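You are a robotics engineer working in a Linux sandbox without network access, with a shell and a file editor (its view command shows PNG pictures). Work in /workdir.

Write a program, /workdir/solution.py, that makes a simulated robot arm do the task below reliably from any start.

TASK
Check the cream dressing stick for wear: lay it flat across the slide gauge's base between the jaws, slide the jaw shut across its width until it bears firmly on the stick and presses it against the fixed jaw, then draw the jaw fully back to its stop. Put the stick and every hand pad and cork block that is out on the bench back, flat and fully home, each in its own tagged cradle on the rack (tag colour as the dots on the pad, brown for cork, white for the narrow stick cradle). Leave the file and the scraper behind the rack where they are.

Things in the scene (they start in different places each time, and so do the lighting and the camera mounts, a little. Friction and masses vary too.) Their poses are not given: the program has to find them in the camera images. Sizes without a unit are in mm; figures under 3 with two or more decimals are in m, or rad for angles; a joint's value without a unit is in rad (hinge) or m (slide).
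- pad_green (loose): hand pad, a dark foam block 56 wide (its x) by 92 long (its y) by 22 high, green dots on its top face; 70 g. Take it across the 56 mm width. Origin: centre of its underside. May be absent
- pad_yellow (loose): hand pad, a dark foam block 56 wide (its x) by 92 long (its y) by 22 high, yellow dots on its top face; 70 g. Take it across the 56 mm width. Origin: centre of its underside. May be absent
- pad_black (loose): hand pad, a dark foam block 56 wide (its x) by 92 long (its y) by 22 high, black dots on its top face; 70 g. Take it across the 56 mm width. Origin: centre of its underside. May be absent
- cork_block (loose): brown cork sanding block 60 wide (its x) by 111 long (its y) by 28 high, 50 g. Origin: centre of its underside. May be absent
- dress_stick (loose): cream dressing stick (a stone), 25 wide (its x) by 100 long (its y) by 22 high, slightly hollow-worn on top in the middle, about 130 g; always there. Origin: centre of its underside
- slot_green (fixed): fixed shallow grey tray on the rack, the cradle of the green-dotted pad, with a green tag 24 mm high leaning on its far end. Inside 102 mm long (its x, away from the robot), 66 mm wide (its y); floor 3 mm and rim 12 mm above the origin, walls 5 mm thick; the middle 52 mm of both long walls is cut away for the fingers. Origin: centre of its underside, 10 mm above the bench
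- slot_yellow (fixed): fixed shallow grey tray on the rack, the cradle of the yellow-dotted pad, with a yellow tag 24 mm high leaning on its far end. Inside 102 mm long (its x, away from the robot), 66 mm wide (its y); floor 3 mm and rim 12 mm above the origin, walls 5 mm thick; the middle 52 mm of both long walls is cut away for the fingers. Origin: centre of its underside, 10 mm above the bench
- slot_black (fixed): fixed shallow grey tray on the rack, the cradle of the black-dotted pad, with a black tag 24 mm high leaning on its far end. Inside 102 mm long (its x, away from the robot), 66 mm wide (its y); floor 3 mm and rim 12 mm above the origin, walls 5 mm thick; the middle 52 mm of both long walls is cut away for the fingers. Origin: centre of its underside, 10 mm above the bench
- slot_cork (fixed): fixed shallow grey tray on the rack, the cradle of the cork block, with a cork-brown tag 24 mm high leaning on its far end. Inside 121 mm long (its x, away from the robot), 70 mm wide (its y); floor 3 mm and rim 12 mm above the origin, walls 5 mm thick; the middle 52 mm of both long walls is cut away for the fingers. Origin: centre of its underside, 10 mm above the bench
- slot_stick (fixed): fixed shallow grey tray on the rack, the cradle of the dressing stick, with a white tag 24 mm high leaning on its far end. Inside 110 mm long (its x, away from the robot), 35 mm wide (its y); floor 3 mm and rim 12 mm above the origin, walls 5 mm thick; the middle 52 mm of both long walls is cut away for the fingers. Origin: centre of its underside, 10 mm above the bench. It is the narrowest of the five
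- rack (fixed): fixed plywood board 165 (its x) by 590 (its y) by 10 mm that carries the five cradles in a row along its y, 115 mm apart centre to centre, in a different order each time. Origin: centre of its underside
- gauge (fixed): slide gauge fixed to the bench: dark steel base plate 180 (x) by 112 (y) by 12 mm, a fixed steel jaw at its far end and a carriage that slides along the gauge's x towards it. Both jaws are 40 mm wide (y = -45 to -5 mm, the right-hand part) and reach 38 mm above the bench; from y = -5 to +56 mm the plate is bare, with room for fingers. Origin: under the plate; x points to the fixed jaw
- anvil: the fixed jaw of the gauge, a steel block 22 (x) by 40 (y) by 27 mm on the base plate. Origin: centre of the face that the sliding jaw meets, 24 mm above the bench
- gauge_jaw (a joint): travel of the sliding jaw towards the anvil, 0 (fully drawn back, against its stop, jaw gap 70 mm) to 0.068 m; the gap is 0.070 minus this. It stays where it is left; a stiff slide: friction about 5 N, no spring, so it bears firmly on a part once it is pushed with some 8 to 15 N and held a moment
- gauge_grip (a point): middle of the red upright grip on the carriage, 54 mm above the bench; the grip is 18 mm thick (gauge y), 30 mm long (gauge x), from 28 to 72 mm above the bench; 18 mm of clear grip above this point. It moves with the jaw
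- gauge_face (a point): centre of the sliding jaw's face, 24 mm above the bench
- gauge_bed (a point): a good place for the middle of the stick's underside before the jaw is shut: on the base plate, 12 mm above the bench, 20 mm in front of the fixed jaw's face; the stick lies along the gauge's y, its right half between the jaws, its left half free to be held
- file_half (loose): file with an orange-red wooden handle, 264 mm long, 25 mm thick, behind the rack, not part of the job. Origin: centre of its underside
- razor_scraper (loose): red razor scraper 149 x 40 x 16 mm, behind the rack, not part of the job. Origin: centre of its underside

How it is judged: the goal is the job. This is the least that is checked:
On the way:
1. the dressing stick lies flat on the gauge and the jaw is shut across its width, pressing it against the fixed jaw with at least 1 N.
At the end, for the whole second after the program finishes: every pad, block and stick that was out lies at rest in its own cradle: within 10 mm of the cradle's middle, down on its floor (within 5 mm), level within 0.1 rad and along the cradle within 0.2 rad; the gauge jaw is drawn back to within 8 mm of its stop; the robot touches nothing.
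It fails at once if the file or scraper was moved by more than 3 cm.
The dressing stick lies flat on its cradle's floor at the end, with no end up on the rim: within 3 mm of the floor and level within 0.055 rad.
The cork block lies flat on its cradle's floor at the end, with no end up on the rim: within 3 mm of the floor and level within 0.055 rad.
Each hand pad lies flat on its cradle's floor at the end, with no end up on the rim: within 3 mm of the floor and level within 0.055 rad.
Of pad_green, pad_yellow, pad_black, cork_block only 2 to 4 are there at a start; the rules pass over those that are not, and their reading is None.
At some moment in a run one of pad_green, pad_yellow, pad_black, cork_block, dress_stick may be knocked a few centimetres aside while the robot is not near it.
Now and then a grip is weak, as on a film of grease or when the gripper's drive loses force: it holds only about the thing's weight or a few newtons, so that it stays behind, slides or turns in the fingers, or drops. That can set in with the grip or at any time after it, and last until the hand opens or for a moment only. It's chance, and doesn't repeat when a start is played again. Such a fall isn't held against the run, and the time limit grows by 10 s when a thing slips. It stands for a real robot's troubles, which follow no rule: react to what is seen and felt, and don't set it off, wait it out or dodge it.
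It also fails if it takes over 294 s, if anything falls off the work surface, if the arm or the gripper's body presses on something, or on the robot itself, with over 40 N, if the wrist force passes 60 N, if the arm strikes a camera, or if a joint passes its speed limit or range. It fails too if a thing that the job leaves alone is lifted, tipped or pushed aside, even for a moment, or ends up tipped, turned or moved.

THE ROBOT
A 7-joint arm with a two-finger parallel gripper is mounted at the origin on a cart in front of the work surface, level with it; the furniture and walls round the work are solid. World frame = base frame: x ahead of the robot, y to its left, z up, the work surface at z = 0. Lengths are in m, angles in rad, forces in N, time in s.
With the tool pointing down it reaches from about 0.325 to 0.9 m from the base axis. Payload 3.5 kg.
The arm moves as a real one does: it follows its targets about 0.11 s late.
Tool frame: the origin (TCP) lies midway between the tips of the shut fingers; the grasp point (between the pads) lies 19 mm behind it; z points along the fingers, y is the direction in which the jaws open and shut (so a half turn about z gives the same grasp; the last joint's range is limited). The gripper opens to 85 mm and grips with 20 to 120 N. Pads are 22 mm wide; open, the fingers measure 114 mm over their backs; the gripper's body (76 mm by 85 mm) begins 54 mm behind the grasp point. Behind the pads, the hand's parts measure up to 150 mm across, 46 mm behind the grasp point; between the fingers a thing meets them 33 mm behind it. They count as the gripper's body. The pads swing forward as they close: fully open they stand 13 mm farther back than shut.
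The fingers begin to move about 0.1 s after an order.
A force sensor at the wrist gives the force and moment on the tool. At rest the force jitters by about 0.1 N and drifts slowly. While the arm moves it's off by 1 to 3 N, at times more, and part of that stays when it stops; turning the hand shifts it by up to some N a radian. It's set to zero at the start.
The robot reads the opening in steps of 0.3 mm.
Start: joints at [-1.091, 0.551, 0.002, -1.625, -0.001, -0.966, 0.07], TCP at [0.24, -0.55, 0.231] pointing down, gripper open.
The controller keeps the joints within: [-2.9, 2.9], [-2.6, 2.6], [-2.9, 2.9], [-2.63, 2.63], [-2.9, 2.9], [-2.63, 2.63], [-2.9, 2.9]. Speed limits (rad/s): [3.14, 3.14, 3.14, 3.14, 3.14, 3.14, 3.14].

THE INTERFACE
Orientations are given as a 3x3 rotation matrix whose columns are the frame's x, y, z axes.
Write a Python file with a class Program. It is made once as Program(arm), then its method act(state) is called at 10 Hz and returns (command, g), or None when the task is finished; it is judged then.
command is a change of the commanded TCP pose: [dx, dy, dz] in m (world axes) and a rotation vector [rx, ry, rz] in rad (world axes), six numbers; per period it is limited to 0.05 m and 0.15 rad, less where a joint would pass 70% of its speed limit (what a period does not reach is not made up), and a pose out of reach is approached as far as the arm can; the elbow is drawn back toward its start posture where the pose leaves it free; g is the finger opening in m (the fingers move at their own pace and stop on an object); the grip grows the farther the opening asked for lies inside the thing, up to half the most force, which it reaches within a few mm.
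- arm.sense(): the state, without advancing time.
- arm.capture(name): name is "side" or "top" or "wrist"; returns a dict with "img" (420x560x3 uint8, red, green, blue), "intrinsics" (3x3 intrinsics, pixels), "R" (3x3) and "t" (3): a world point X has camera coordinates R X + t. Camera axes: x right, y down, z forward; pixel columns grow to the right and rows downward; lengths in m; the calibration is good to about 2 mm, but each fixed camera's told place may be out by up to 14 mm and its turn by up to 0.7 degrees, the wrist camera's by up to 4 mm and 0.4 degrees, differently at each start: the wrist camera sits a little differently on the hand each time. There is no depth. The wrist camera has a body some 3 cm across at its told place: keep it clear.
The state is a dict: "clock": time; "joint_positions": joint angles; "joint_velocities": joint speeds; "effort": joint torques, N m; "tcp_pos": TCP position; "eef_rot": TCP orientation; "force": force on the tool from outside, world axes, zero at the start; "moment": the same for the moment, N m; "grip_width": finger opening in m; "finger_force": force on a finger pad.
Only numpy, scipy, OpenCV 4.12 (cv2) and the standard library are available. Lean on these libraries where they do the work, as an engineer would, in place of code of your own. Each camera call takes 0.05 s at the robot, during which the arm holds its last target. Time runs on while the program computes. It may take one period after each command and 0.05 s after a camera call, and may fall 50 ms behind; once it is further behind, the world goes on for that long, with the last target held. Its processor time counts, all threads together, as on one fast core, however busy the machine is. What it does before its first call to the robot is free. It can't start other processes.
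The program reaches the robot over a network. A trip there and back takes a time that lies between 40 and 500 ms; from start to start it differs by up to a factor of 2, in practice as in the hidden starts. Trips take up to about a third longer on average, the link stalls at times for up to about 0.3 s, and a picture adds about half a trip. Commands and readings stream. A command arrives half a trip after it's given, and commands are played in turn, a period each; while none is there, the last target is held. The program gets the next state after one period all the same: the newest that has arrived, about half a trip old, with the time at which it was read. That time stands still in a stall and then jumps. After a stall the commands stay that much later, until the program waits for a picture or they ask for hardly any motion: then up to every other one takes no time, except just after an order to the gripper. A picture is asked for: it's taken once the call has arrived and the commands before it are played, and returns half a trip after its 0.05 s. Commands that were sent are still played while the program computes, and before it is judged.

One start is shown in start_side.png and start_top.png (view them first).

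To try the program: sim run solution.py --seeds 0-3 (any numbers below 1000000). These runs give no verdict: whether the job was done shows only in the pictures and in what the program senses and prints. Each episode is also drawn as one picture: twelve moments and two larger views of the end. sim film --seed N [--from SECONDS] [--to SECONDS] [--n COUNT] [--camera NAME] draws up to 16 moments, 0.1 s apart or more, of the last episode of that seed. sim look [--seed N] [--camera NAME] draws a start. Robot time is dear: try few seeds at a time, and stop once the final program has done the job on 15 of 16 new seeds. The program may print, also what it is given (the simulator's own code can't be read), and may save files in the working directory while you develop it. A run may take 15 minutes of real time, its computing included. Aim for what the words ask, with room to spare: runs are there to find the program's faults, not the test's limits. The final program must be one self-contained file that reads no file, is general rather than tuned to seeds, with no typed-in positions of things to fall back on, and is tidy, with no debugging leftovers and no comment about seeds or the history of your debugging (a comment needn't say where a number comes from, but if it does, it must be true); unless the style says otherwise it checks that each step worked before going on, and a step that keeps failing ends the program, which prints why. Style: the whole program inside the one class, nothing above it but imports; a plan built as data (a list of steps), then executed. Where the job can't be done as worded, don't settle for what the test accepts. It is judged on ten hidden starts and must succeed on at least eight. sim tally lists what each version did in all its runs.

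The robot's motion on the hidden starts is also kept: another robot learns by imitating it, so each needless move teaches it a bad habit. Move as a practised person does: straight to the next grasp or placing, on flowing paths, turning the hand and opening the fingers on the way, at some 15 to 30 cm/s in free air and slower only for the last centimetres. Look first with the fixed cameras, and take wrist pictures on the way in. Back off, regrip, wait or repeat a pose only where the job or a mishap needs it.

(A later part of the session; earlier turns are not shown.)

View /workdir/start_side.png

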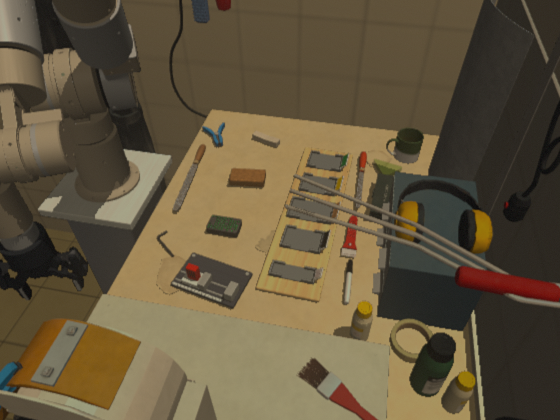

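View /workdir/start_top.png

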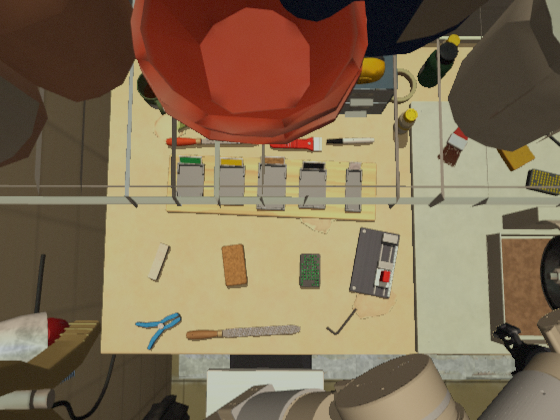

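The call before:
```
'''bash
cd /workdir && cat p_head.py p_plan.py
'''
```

```text
    # ------------------------------------------------------------------ geometry

    @staticmethod
    def pose(x=0.0, y=0.0, z=0.0, yaw=0.0, pitch=0.0, roll=0.0):
        return np.array([x, y, z, yaw, pitch, roll], float)

    @staticmethod
    def matrix(pose):
        (ca, cb, cc), (sa, sb, sc) = np.cos(pose[3:]), np.sin(pose[3:])
        return np.array([[ca * cb, ca * sb * sc - sa * cc, ca * sb * cc + sa * sc, pose[0]],
                         [sa * cb, sa * sb * sc + ca * cc, sa * sb * cc - ca * sc, pose[1]],
                         [-sb, cb * sc, cb * cc, pose[2]],
                         [0.0, 0.0, 0.0, 1.0]])

    @staticmethod
    def pose_of(matrix):
        return np.r_[matrix[:3, 3], Rotation.from_matrix(matrix[:3, :3]).as_euler("ZYX")]

    def compose(self, frame, pose):
        return self.pose_of(self.matrix(frame) @ self.matrix(pose))

    def relative(self, frame, pose):
        return self.pose_of(np.linalg.solve(self.matrix(frame), self.matrix(pose)))

    def to_world(self, frame, points):
        return np.asarray(points) @ self.matrix(frame)[:3, :3].T + frame[:3]

    def covers(self, frame, size, points):
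        """Which points lie over a rectangle about the frame's origin."""
        local = (points[..., :2] - frame[:2]) @ self.matrix(self.pose(yaw=frame[3]))[:2, :2]
        return (abs(local[..., 0]) < size[0] / 2) & (abs(local[..., 1]) < size[1] / 2)

    @staticmethod
    def facing(pose, yaw):
        """The same block, described with whichever end points nearer to the given yaw."""
        turns = round((yaw - pose[3]) / np.pi)
        return np.r_[pose[:3], pose[3] + turns * np.pi, pose[4:] * (-1) ** turns]

    @staticmethod
    def lattice(xs, ys, zs):
        return np.stack(np.meshgrid(xs, ys, zs, indexing="ij"), -1).reshape(-1, 3).astype(float)

    def corners(self, size, grow=0.0):
        x, y = size[0] / 2 + grow, size[1] / 2 + grow
        return self.lattice([-x, x], [-y, y], [0, size[2]])

    def face(self, size):
        return self.lattice(np.linspace(-0.4, 0.4, 25), np.linspace(-0.3, 0.3, 9), [1]) * size

    def cradle(self, name, rack=None):
        """The pose of a thing that is fully home."""
        place = self.pose(y=(self.order.index(name) - 2) * self.CRADLE_PITCH, z=self.CRADLE_FLOOR)
        return self.compose(self.rack if rack is None else rack, place)

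    # ------------------------------------------------------------------ pictures

    def view(self, camera):
        """Take a picture. Its log colour ratios, blue and red over green, hardly show shadows."""
        shot = self.arm.capture(camera)
        told = np.r_[np.c_[shot["R"], shot["t"]], [[0, 0, 0, 1]]]
        log = cv2.log(cv2.GaussianBlur(shot["img"].astype(np.float32), (3, 3), 0.7) + 4)
        red, light, blue = cv2.split(log)
        view = SimpleNamespace(K=np.asarray(shot["intrinsics"]), T=told, light=light,
                               blue=blue - light, red=red - light,
                               free=np.ones(light.shape, np.float32))
        if camera == "wrist":
            if self.mount is None:
                self.mount = told @ self.matrix(self.hand())
                self.mount_error = self.calibrate(view)
            view.T = self.mount_error @ told
            view.hand = self.pose_of(np.linalg.solve(told, self.mount))
            self.hide_hand(view)
        view.eye = np.linalg.inv(view.T)[:3, 3]
        bench = self.lattice(np.arange(0.32, 0.84, 0.015), np.arange(-0.37, 0.4, 0.015), [0])
        if self.rack is not None:
            bench = bench[~self.covers(self.rack, (0.19, 0.61), bench)
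                          & ~self.covers(self.gauge, (0.2, 0.13), bench)]
        pixels = self.project(view, bench)
        pixels = pixels[self.sample(view.free, pixels) > 0.99]
        if len(pixels):
            for channel in (view.light, view.blue, view.red):
                channel -= np.median(self.sample(channel, pixels))
        glare = view.light > np.percentile(view.light[::4, ::4], 99.5) - 0.08
        view.cream = view.blue - glare * np.clip(view.blue - 0.125, 0, 0.07)
        return view

    @staticmethod
    def project(view, points):
        rays = (points @ view.T[:3, :3].T + view.T[:3, 3]) @ view.K.T
        return rays[..., :2] / np.maximum(rays[..., 2:], 0.01)

    @staticmethod
    def sample(image, pixels):
        grid = np.float32(pixels if pixels.ndim == 3 else pixels[None])
        return cv2.remap(image, grid, None, cv2.INTER_LINEAR).reshape(pixels.shape[:-1])

    def hide(self, view, frame, points):
        pixels = np.int32(self.project(view, self.to_world(frame, points)))
        cv2.fillConvexPoly(view.free, cv2.convexHull(pixels), 0)

    def hide_hand(self, view):
        half = self.state["grip_width"] / 2
        tip = self.tip_setback(2 * half)
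        pad = self.lattice([-0.013, 0.012], [half - 0.001, half + 0.009], [tip - 0.001, tip + 0.04])
        link = np.r_[self.lattice([-0.02, 0.019], [half - 0.001, half + 0.018], [tip + 0.036]),
                     self.lattice([-0.02, 0.02], [0.004, 0.07], [0.08])]
        for side in ([1, 1, 1], [1, -1, 1]):
            self.hide(view, view.hand, pad * side)
            self.hide(view, view.hand, link * side)
        self.hide(view, view.hand, self.lattice([-0.03, 0.012], [-0.04, 0.04], [0.07]))

    def plan_view(self, view, centre, reach, step):
        """A level grid of points about a centre, and their pixels."""
        xs, ys = (centre[i] + np.arange(-reach[i], reach[i], step) for i in (0, 1))
        points = self.lattice(xs, ys, [centre[2]]).reshape(len(xs), len(ys), 3)
        return points, self.project(view, points)

    def search(self, view, likeness, size, centre, reach, yaws, places=(0.0,), step=0.003, slant=(0.0, 0.0)):
        """Where a block (or a row of them) best stands out in a 0..1 map: its pose and the score.

        Slant is how far the top seems shifted against the middle, seen from the camera.
        """
        span = int((np.hypot(*size[:2]) / 2 + np.hypot(*slant) + 0.012) / step)
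        rows, cols = span + int(0.2 * max(places) / step), span + int(max(places) / step)
        points, pixels = self.plan_view(view, centre, np.add(reach, (rows * step, cols * step)), step)
        image = self.sample(np.float32(likeness - 0.4) * view.free, pixels)
        best = None, -np.inf
        for yaw in yaws:
            frames = [self.pose(-y * np.sin(yaw), y * np.cos(yaw), yaw=yaw) for y in places]
            zones = np.zeros((2 * rows + 1, 2 * cols + 1), np.uint8)
            for (zone, grow), frame in product(((1, 0.012), (2, -step / 2)), frames):
                corners = self.to_world(frame, self.corners(size, grow))[:, :2] + np.outer([-1, 1] * 4, slant)
                cells = np.int32(16 * (corners[:, ::-1] / step + [cols, rows]))
                cv2.fillConvexPoly(zones, cv2.convexHull(cells), zone, shift=4)
            kernel = np.float32((zones == 2) / np.sum(zones == 2) - (zones == 1) / np.sum(zones == 1))
            _, score, _, (col, row) = cv2.minMaxLoc(cv2.matchTemplate(image, kernel, cv2.TM_CCORR))
            if score > best[1]:
                best = self.pose(*points[row + rows, col + cols, :2], yaw=yaw), score
        return best

    def outline(self, view, frame, size, corner=0.006, bevel=0.0):
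        """Points on a block's silhouette, in its frame, each with a neighbour along the edge."""
        eye = np.linalg.solve(self.matrix(frame), np.r_[view.eye, 1])
        edges = []
        for axis, sign in product((0, 1), (-1, 1)):
            half = size[1 - axis] / 2 - corner
            points = np.zeros((max(7, int(half / 0.002)), 3))
            points[:, axis] = sign * (size[axis] - 0.7 * bevel) / 2
            points[:, 1 - axis] = np.linspace(-half, half, len(points))
            points[:, 2] = bevel if sign * eye[axis] > size[axis] / 2 else size[2] - bevel
            along = 0.001 * sign * np.array([[0, 1, 0], [-1, 0, 0]][axis])
            edges.append(np.stack([points, points + along], 1))
        return np.concatenate(edges)

    @staticmethod
    def solve(misfit, start, prior, spread, scale):
        """Robustly fit those parameters that have a spread, drawn gently towards a prior."""
        spread = np.asarray(spread, float)
        axes = np.diag(spread)[spread > 0]
        base = misfit(start)
        slope = np.stack([(misfit(start + 0.01 * axis) - base) / 0.01 for axis in axes], 1)
        offset = (start - prior)[spread > 0] / spread[spread > 0]
        change = np.zeros(len(axes))
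        for width in np.geomspace(3 * scale, scale, 8):
            weighted = slope.T / (1 + ((base + slope @ change) / width) ** 2)
            change = -np.linalg.solve(weighted @ slope + np.eye(len(axes)), weighted @ base + offset)
        return start + change @ axes

    def snap(self, view, likeness, drawn, prior, spread, radii):
        """Fit drawn(parameters), an outline in pixels, to where a 0..1 map falls off outwards.

        Returns the parameters, which outline points are in sight and which of them agree.
        """
        fit = prior
        for radius in radii:
            pixels, ahead = np.moveaxis(drawn(fit), 1, 0)
            along = (ahead - pixels) / np.linalg.norm(ahead - pixels, axis=1, keepdims=True)
            out = along[:, ::-1] * [-1, 1]
            steps = np.arange(-radius - 2, radius + 2.1, 0.5)
            rays = pixels[:, None] + steps[:, None] * out[:, None]
            profile = np.mean([self.sample(likeness, rays + k * along[:, None]) for k in (-2, 0, 2)], 0)
            free = self.sample(view.free, rays) > 0.99
            fall = (profile[:, :-8] - profile[:, 8:]) * (free[:, :-8] & free[:, 8:])
            fall, steps = uniform_filter1d(fall, 5), steps[4:-4]
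            peak = np.argmax(fall * (1 - 0.3 * (steps / max(radius, 10)) ** 2), 1)
            seen = free[:, len(steps) // 2:len(steps) // 2 + 9].all(1)
            found = seen & (fall[np.arange(len(peak)), peak] > 0.2)
            edge = pixels + steps[peak, None] * out

            def misfit(parameters):
                return np.sum((drawn(parameters)[:, 0] - edge) * out, 1) * found

            fit = self.solve(misfit, fit, prior, spread, max(radius / 4, 2.0))
        return fit, seen, found & (abs(misfit(fit)) < 3)

    def snap_solid(self, view, likeness, edges, prior, spread, radii):
        return self.snap(view, likeness, lambda pose: self.project(view, self.to_world(pose, edges)),
                         prior, spread, radii)

    def calibrate(self, view):
        """How the wrist camera really sits on the hand, from the open fingertips' outline."""
        front, inner, end = self.FINGERTIP
        corner = np.array([front, inner, end])
        lines = [np.linspace(corner + [0, 0.0055, 0], corner + [0, 0.002, 0], 8),
                 np.linspace(corner - [0.003, 0, 0], corner - [0.016, 0, 0], 10)]
        left = np.concatenate([np.stack([line[:-1], line[1:]], 1) for line in lines])
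        edges = np.r_[left[:, ::-1], left * [1, -1, 1]]

        def drawn(error):
            return self.project(SimpleNamespace(K=view.K, T=self.matrix(error) @ self.mount), edges)

        finger = 0.4 * np.clip((view.blue + 0.33) / 0.2, 0, 1) + np.clip(1.3 - np.exp(view.light) / 80, 0, 1)
        error, _, agree = self.snap(view, finger, drawn, self.pose(),
                                    [0.003] * 3 + [0.004] * 3, (20, 14, 8, 4, 3))
        return self.matrix(error if agree.mean() > 0.6 else self.pose())

    # ------------------------------------------------------------------ finding things

    @staticmethod
    def likeness(view, name):
        """How much each pixel has the named colour, 0..1."""
        light, blue, red = view.light, view.blue, view.red
        tests = {
            "stick": lambda: [1.6 - abs(view.cream - 0.125) / 0.055, (0.35 - abs(red)) / 0.1],
            "cork": lambda: [2.7 - abs(blue + 0.31) / 0.07, 4 - abs(red - 0.36) / 0.07],
            "green": lambda: [(-red - 0.14) / 0.25, (0.12 - blue) / 0.15],
            "yellow": lambda: [(-blue - np.maximum(red, 0) - 0.2) / 0.35, (red + 0.25) / 0.1],
            "black": lambda: [(-light - 0.6) / 0.6, blue / 0.1],
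            "red": lambda: [(red - 0.2) / 0.3],
            "grey": lambda: [(blue - 0.02) / 0.13],
        }
        return np.clip(np.min(tests[name](), 0), 0, 1)

    def read_tags(self, view, rack):
        """Votes for which thing (columns) each cradle (rows) belongs to, by its tag and its size."""
        places = self.lattice([0], np.arange(-2, 3) * self.CRADLE_PITCH, [0])[:, None]
        across = np.arange(-0.024, 0.025, 0.002)

        def share(colour, first, last, ys, z):
            patches = self.to_world(rack, places + self.lattice(np.arange(first, last, 0.002), ys, [z]))
            return self.sample(self.likeness(view, colour), self.project(view, patches)).mean(1)

        votes = {name: share(name, 0.054, 0.08, across, 0.033) for name in ("green", "yellow", "black", "cork")}
        votes["cork"] = 0.5 * votes["cork"] + share("grey", -0.08, -0.05, across, 0.016)
        votes["stick"] = -share("grey", -0.04, 0.04, [-0.032, 0.032], self.CRADLE_FLOOR)
        return np.transpose([votes[name] for name in self.SIZE])

    def fit_rack(self, view, prior, spread, radii, reach=0.022):
        """By the cradles, which are bluer than the board, and its far edge, where the bench is."""
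        edges = []
        for place, name in enumerate(self.order):
            size = np.r_[np.add(self.SIZE[name][:2], 0.02), 0.012]
            edge = self.outline(view, self.cradle(name, prior), size, 0.003)
            edge = edge[(edge[:, 0, 0] < size[0] / 2 - 0.015) & (abs(abs(edge[:, 0, 0]) - 0.026) > 0.006)]
            edge[(abs(edge[:, 0, 0]) < 0.026) & (edge[:, 0, 2] > 0), :, 2] = 0.003
            edges.append(edge + [0, (place - 2) * self.CRADLE_PITCH, 0.01])
        bluish = np.clip((view.blue + 0.12) / 0.28, 0, 1)
        pose = self.snap_solid(view, bluish, np.concatenate(edges), prior, spread, radii)[0]
        board = self.outline(view, pose, self.BOARD)[::2]
        far = board[board[:, 0, 0] > self.BOARD[0] / 2 - 0.002, ::-1]

        # Few edges run along the rack, so the far one is searched for; the tags' white does not count.
        shifts = self.lattice(self.relative(pose, prior)[0] + np.linspace(-reach, reach, 45), [0], [0])
        pixels = [self.project(view, self.to_world(pose, far[:, 0] + shifts[:, None] + [x, 0, 0]))
                  for x in (-0.0015, 0.0015)]
        before, beyond = (self.sample(bluish, side) for side in pixels)
        counted = self.sample(view.free, pixels[0]) * self.sample(view.free, pixels[1]) * (beyond < 0.85)
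        score = np.sum(np.clip(beyond - before, 0, 0.2) * counted, 1)
        if np.ptp(score) > 1.5:
            pose = self.compose(pose, self.pose(*shifts[np.argmax(uniform_filter1d(score, 3))]))
        return self.snap_solid(view, 1.7 * bluish, np.concatenate([*edges, far]), pose, spread, radii[-2:])

    def fit_gauge(self, view, prior, spread, radii):
        return self.snap_solid(view, self.likeness(view, "grey"), self.outline(view, prior, self.PLATE),
                               prior, spread, radii)

    def grip_pose(self, travel, gauge=None):
        return self.compose(self.gauge if gauge is None else gauge,
                            self.pose(self.GRIP_X + travel, self.JAW_Y, self.GRIP_FOOT))

    def fit_travel(self, view, gauge):
        """The jaw's travel, from the red grip; None if that is not in sight."""
        red = self.likeness(view, "red")
        travels = np.arange(-0.006, 0.07, 0.002)
        top = self.lattice(np.linspace(-0.015, 0.015, 11), [-0.005, 0, 0.005], [self.GRIP[2]])
        tops = self.to_world(self.grip_pose(0, gauge), self.lattice(travels, [0], [0])[:, None] + top)
        cover = self.sample(red, self.project(view, tops)).mean(1)
        start = np.mean(travels[cover >= 0.95 * cover.max()], keepdims=True)
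        edges = self.outline(view, self.grip_pose(start[0], gauge), self.GRIP, 0.004)
        travel, _, agree = self.snap(
            view, red, lambda t: self.project(view, self.to_world(self.grip_pose(t[0], gauge), edges)),
            start, [0.02], (8, 3))
        return travel[0] if cover.max() > 0.5 and agree.sum() > 4 else None

    def overview(self):
        """Find the rack, its order, the gauge and the loose things with the fixed cameras."""
        views = [self.view("top"), self.view("side")]
        middle, reach = self.BENCH
        places = np.arange(-2, 3) * self.CRADLE_PITCH
        racks, gauges, votes = [], [], 0
        for view in views:
            grey = self.likeness(view, "grey")
            rack, rack_score = self.search(view, grey, (0.115, 0.074, 0), [*middle, 0.017], (reach[0], 0.14),
                                           np.linspace(-0.15, 0.15, 13), places, 0.004)
            steel = grey * (0.8 + 0.2 * (view.light < -0.2))
            gauge, gauge_score = self.search(view, steel, self.PLATE, [*middle, 0.01], reach,
                                             np.linspace(-0.4, 0.4, 9), step=0.005)
            if min(rack_score, gauge_score) < 0.3:
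                raise self.Mishap("the rack or the gauge is not in sight")
            racks.append(rack)
            gauges.append(self.fit_gauge(view, gauge, self.FLAT, (6, 3, 2))[0])
            votes = votes + self.read_tags(view, rack)
        self.order = [list(self.SIZE)[i] for i in linear_sum_assignment(votes, maximize=True)[1]]
        racks = [self.fit_rack(view, rack, self.FLAT, (4, 2), 0.0)[0] for view, rack in zip(views, racks)]
        self.rack, self.gauge = np.mean(racks, 0), np.mean(gauges, 0)
        for view, rack, gauge in zip(views, racks, gauges):
            if self.travel is None:
                self.travel = self.fit_travel(view, gauge)
            self.spot_things(view, rack, gauge)
        if "stick" not in self.things or self.travel is None:
            raise self.Mishap("the stick or the gauge's grip is not in sight")

    def spot_things(self, view, rack, gauge):
        """Add the things on the bench that a fixed camera shows and that are not yet known."""
        self.hide(view, rack, self.corners((0.3, 0.62, 0)) + [0.06, 0, 0])
        self.hide(view, gauge, self.corners(self.PLATE, 0.008))
        for name, pose in self.things.items():
            self.hide(view, self.compose(rack, self.relative(self.rack, pose)), self.corners(self.SIZE[name], 0.012))
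        tinted = cv2.blur(np.max([1.4 * view.blue, -0.6 * view.blue, -view.red], 0), (3, 3))
        bench = self.plan_view(view, [*self.BENCH[0], 0], self.BENCH[1], 0.01)[1]
        lit = np.percentile(self.sample(view.light, bench), 85)
        padlike = np.clip(tinted / 0.06 - 0.6, 0, 1) * (cv2.blur(view.light, (5, 5)) < lit - 0.17)
        for kind in [name for name in ("cork", *self.PAD_TINT, "stick") if name not in self.things]:
            size = self.SIZE[kind]
            pose, score = self.search(view, padlike if kind in self.PAD_TINT else self.likeness(view, kind), size,
                                      [*self.BENCH[0], size[2]], self.BENCH[1], np.linspace(-0.5, 0.5, 11),
                                      step=0.004)
            if score < 0.38:
                continue
            name = kind
            if kind in self.PAD_TINT:
                face, wide = (self.project(view, self.to_world(pose, self.face(size) * [1, f, 1])) for f in (1, 1.5))
                if np.mean(self.sample(padlike * view.free, wide) > 0.1) < 0.7:
                    continue
                tint = [self.sample(channel, face).mean() for channel in (view.blue, view.red)]
                name = min(self.PAD_TINT.keys() - self.things.keys(), key=lambda n: cosine(tint, self.PAD_TINT[n]))
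            self.hide(view, pose, self.corners(size, 0.006))
            self.things[name] = self.compose(self.rack, self.relative(rack, pose))

    def find(self, view, name, near, reach, spread):
        """The pose of a thing in a wrist picture, within reach of a guess; None if not seen."""
        finder = self.find_plain if name in ("cork", "stick") else self.find_dotted
        pose = finder(view, name, near, reach, spread)
        if pose is None and reach:
            pose = finder(view, name, near, 0, spread)
        return None if pose is None else self.facing(pose, near[3])

    def find_plain(self, view, name, near, reach, spread, size=None):
        """The stick or the cork block, by colour and silhouette."""
        size, pose = size or self.SIZE[name], near
        if reach:
            middle = near[:3] + [0, 0, size[2] / 2]
            ray = middle - view.eye
            pose, score = self.search(view, self.likeness(view, name), size, middle, (reach, reach),
                                      near[3] + np.arange(-10, 10) * np.pi / 20,
                                      slant=-0.4 * size[2] * ray[:2] / ray[2])
            if score < 0.2:
                return None
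            pose[2] = near[2]
        fits = [self.fit_plain(view, name, size, pose, spread, 0.0)]
        if name == "stick" and fits[0][1] < 0.92:   # a smeared lens washes out the grey round it
            fits.append(self.fit_plain(view, name, size, pose, spread, 1.3))
        pose, agreement = max(fits, key=lambda fit: fit[1])
        return pose if agreement > 0.65 else None

    def fit_plain(self, view, name, size, pose, spread, shun_dark):
        """Fit a silhouette from a nearby pose; returns the pose and the share of it that agrees."""
        likeness = self.likeness(view, name)
        tint, bevel = (view.cream, 0.0002) if name == "stick" else (view.red - view.blue, 0.003)
        for radii in ((20, 10), (6, 3)):
            pixels = self.project(view, self.to_world(pose, self.face(size)))
            pixels = pixels[self.sample(likeness * view.free, pixels) > 0.1]
            if len(pixels) < 30:
                return pose, 0.0
            level, light = (np.median(self.sample(channel, pixels)) for channel in (tint, view.light))
            alike = np.clip(1.1 - abs(tint - level) / 0.1 if name == "stick" else 1.7 * tint / level - 0.35, 0, 1)
            alike *= np.clip(1.1 + shun_dark * (view.light - light), 0.3, 1)
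            edges = self.outline(view, pose, size, 0.004, bevel)
            pose, seen, agree = self.snap_solid(view, alike, edges, pose, spread, radii)
        pixels = self.project(view, self.to_world(pose, self.face(size)))
        matching = self.sample(likeness, pixels)[self.sample(view.free, pixels) > 0.99] > 0.1
        patchy = name == "stick" and matching.sum() < 0.85 * len(matching)   # as shiny grey parts are
        ends = abs(edges[:, 0, 0]) > size[0] / 2 - 0.003
        if patchy or agree.sum() < 15 or agree[ends].sum() < 4:
            return pose, 0.0
        return pose, agree.sum() / seen.sum()

    def find_tipped(self, view, near, reach):
        """The stick lying on a side, which shows its hollow: its pose and the way the hollow faces."""
        pose = self.find_plain(view, "stick", near, reach, self.FLAT, self.TIPPED_STICK)
        if pose is None or abs((view.eye - pose[:3]) @ self.matrix(pose)[:3, 1]) > 0.2 * view.eye[2]:
            return None, None
        xs, ys = np.linspace(-0.042, 0.042, 29), np.arange(0.003, 0.016, 0.0002)
        waist, sag = 0.0, 0.0
        for side in (1, -1):
            points = self.to_world(pose, self.lattice(xs, side * ys, self.TIPPED_STICK[2:]))
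            profile = self.sample(self.likeness(view, "stick"), self.project(view, points)).reshape(len(xs), -1)
            edge = ys[4 + np.argmax(uniform_filter1d(profile[:, :-8] - profile[:, 8:], 7), 1)]
            waist += np.median(edge[11:18])
            sag += side * ((np.median(edge[:5]) + np.median(edge[-5:])) / 2 - np.median(edge[11:18]))
        if waist > 0.0225 or abs(sag) < 0.0011:
            return None, None
        return pose, np.sign(sag) * self.matrix(pose)[:3, 1]

    def find_dots(self, view, name, near, reach):
        """The largest patch of a pad's dots: their pixels and their rows and columns."""
        step = 0.0008
        points, pixels = self.plan_view(view, near[:3] + [0, 0, self.DOT_HEIGHT], [reach + 0.06] * 2, step)
        source = {"black": -view.light, "green": -view.red * self.likeness(view, "green"),
                  "yellow": -view.blue * self.likeness(view, "yellow")}[name]
```

```text
        image = cv2.GaussianBlur(self.sample(source, pixels), (0, 0), 1.0)
        blob = cv2.GaussianBlur(image, (0, 0), 1.6) - cv2.GaussianBlur(image, (0, 0), 3.2)
        disc = cv2.getStructuringElement(cv2.MORPH_ELLIPSE, (9, 9))
        xx, yy, xy = (cv2.Sobel(blob, -1, *order, ksize=5) for order in ((2, 0), (0, 2), (1, 1)))
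        peaks = (blob == cv2.dilate(blob, disc)) & (blob > 0.03) & (xx * yy - xy ** 2 > 0.18 * (xx + yy) ** 2)
        peaks &= self.sample(view.free, pixels) > 0.99
        if name == "black":
            coloured = self.sample(self.likeness(view, "green") + self.likeness(view, "yellow"), pixels)
            peaks &= (cv2.blur(self.sample(view.blue, pixels), (7, 7)) > 0.02) & (cv2.blur(coloured, (17, 17)) < 0.05)
        spots, pixels = points[peaks][:, :2] @ [1, 1j], pixels[peaks]
        if len(spots) < 15:
            return None
        links = spots[None] - spots[:, None]
        linked = abs(abs(links) - self.DOT_PITCH.mean()) < 0.002
        links *= np.exp(1j * np.angle(np.sum(links[linked] ** -4)) / 4)
        ways = [links[linked & (abs(np.angle(links / way)) < 0.5)] for way in (1, 1j)]
        if min(map(len, ways)) < 5:
            return None
        row, column = (np.median(way.real) + 1j * np.median(way.imag) for way in ways)
        links = (links / column).imag / (row / column).imag + 1j * (links / row).imag / (column / row).imag
        linked = (abs(np.round(links)) == 1) & (abs(links - np.round(links)) < 0.25)
        patch = connected_components(linked)[1]
        members, parents = breadth_first_order(linked, np.argmax(patch == np.bincount(patch).argmax()))
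        if len(members) < 15:
            return None
        index = np.zeros(len(spots), complex)
        for dot in members[1:]:
            index[dot] = index[parents[dot]] + np.round(links[parents[dot], dot])
        mapping, _ = cv2.findHomography(pixels[members], np.c_[index.real, index.imag][members], cv2.RANSAC, 0.2)
        if mapping is None:
            return None
        index = cv2.perspectiveTransform(pixels[None], mapping)[0]
        good = (np.linalg.norm(index - np.round(index), axis=1) < 0.2) & (abs(index).max(1) < 12)
        return (pixels[good], np.round(index[good])) if good.sum() >= 18 else None

    def find_dotted(self, view, name, near, reach, spread):
        """A pad, by its lattice of dots. Some dots are worn off, so its dark outline has a say."""
        dots = self.find_dots(view, name, near, reach)
        if dots is None:
            return None
        pixels, index = dots
        shifts = self.lattice(np.arange(-11, 12), np.arange(-11, 12), [0])[:, None, :2]
        layouts = np.r_[index - shifts, index[:, ::-1] * [1, -1] - shifts]
        on_pad = (abs(layouts) <= self.DOT_GRID // 2).all(2)
        counts = on_pad.sum(1)
        rays = np.c_[pixels, np.ones(len(pixels))] @ np.linalg.inv(view.K).T @ view.T[:3, :3]
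        spots = view.eye + rays * (near[2] + self.DOT_HEIGHT - view.eye[2]) / rays[:, 2:]
        best = None, 12
        for k in np.argsort(-counts)[:6]:
            if counts[k] < max(counts.max() - 2, 15):
                break
            model = np.c_[layouts[k] * self.DOT_PITCH, np.full(len(index), self.DOT_HEIGHT)][on_pad[k]]
            flat, _ = cv2.estimateAffinePartial2D(np.float32(model[:, :2]), np.float32(spots[on_pad[k], :2]))
            prior = pose = self.pose(*flat[:, 2], near[2], np.arctan2(flat[1, 0], flat[0, 0]))

            def misfit(guess):
                return (self.project(view, self.to_world(guess, model)) - pixels[on_pad[k]]).ravel()

            for scale in (4.0, 1.0):
                pose = self.solve(misfit, pose, prior, spread, scale)
            edge = self.outline(view, pose, self.SIZE[name])[:, 0]
            inner, outer = (self.project(view, self.to_world(pose, edge * [f, f, 1])) for f in (0.95, 1.05))
            contrast = np.clip(self.sample(view.light, outer) - self.sample(view.light, inner), -0.5, 0.5)
            seen = self.sample(view.free, outer) * self.sample(view.free, inner)
            score = counts[k] + 8 * np.mean((contrast - 0.4) * seen)
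            score -= (30 if reach else 170) * np.linalg.norm(pose[:2] - near[:2]) + abs(np.sin(pose[3] - near[3]))
            if score > best[1] and np.median(abs(misfit(pose))) < 1.5:
                best = pose, score
        return best[0]

    @staticmethod
    def tip_setback(opening):
        """How far the fingertips stand behind the TCP."""
        return float(np.interp(opening, [0, 0.025, 0.04, 0.056, 0.07, 0.085], [0, 0.0005, 0.002, 0.0045, 0.008, 0.013]))

    def hand(self):
        """The measured pose of the hand."""
        frame = np.c_[np.asarray(self.state["eef_rot"]) * [1, -1, -1], self.state["tcp_pos"]]
        return self.pose_of(frame)
from ru import *
np.set_printoptions(precision=3,suppress=True)
def loc(s,i,n):
    p=at(rd(s)[1][i])
    try: list(p.locate(n));print(s,i,n,p.relative(p.cradle(n),p.things[n]),p.is_home(n))
    except p.Mishap as e: print(s,i,e)
for i in range(12,18): loc('11c',i,'stick')
loc('11b',12,'stick');loc('11b',14,'stick');loc('12a',5,'green')
for s in [0,1,2,3,4,5,6,7,8,9,10,12,13,14,15,16,17,18,19,20,21,22,23,24,25,26,27,28,29,35,46,58,69]:
    for i,c in enumerate(rd(s)[1]):
        if i<3: continue
        p=at(c)
        for n in p.SIZE:
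            if n in p.things and not p.held and np.linalg.norm((p.target-p.cradle(n))[:2])<.04 and p.target[2]<.09 and np.linalg.norm((p.things[n]-p.cradle(n))[:2])<.005:
                v=look(p);p.things[n]=p.cradle(n);print(s,i,n,p.update(v,n,0,p.ASKEW) and p.is_home(n),p.relative(p.cradle(n),p.things[n]),p.settle(v,n) or p.is_home(n))
sh mk.sh; sim run ${2:-dbg.py} --seeds $1 > out.txt; python3 - <<'F'
import re,os
t=open('out.txt').read()
for b in re.split(r'(?m)^(?=seed \d+:)',t):
    m=re.search(r'/workdir/runs/\w+\.pkl',b)
    if m: os.rename(m[0],'runs/s%s.pkl'%re.match(r'seed (\d+)',b)[1])
F
grep -v -E "runs/|printed:" out.txt | sed 's/peaks (.*limit)//'
cat p_head.py p_plan.py p_vis.py > solution.py; cat solution.py dbg_tail.py > dbg.py
cat dbg.py inj_tail.py > inj.py
1267 solution.py
```

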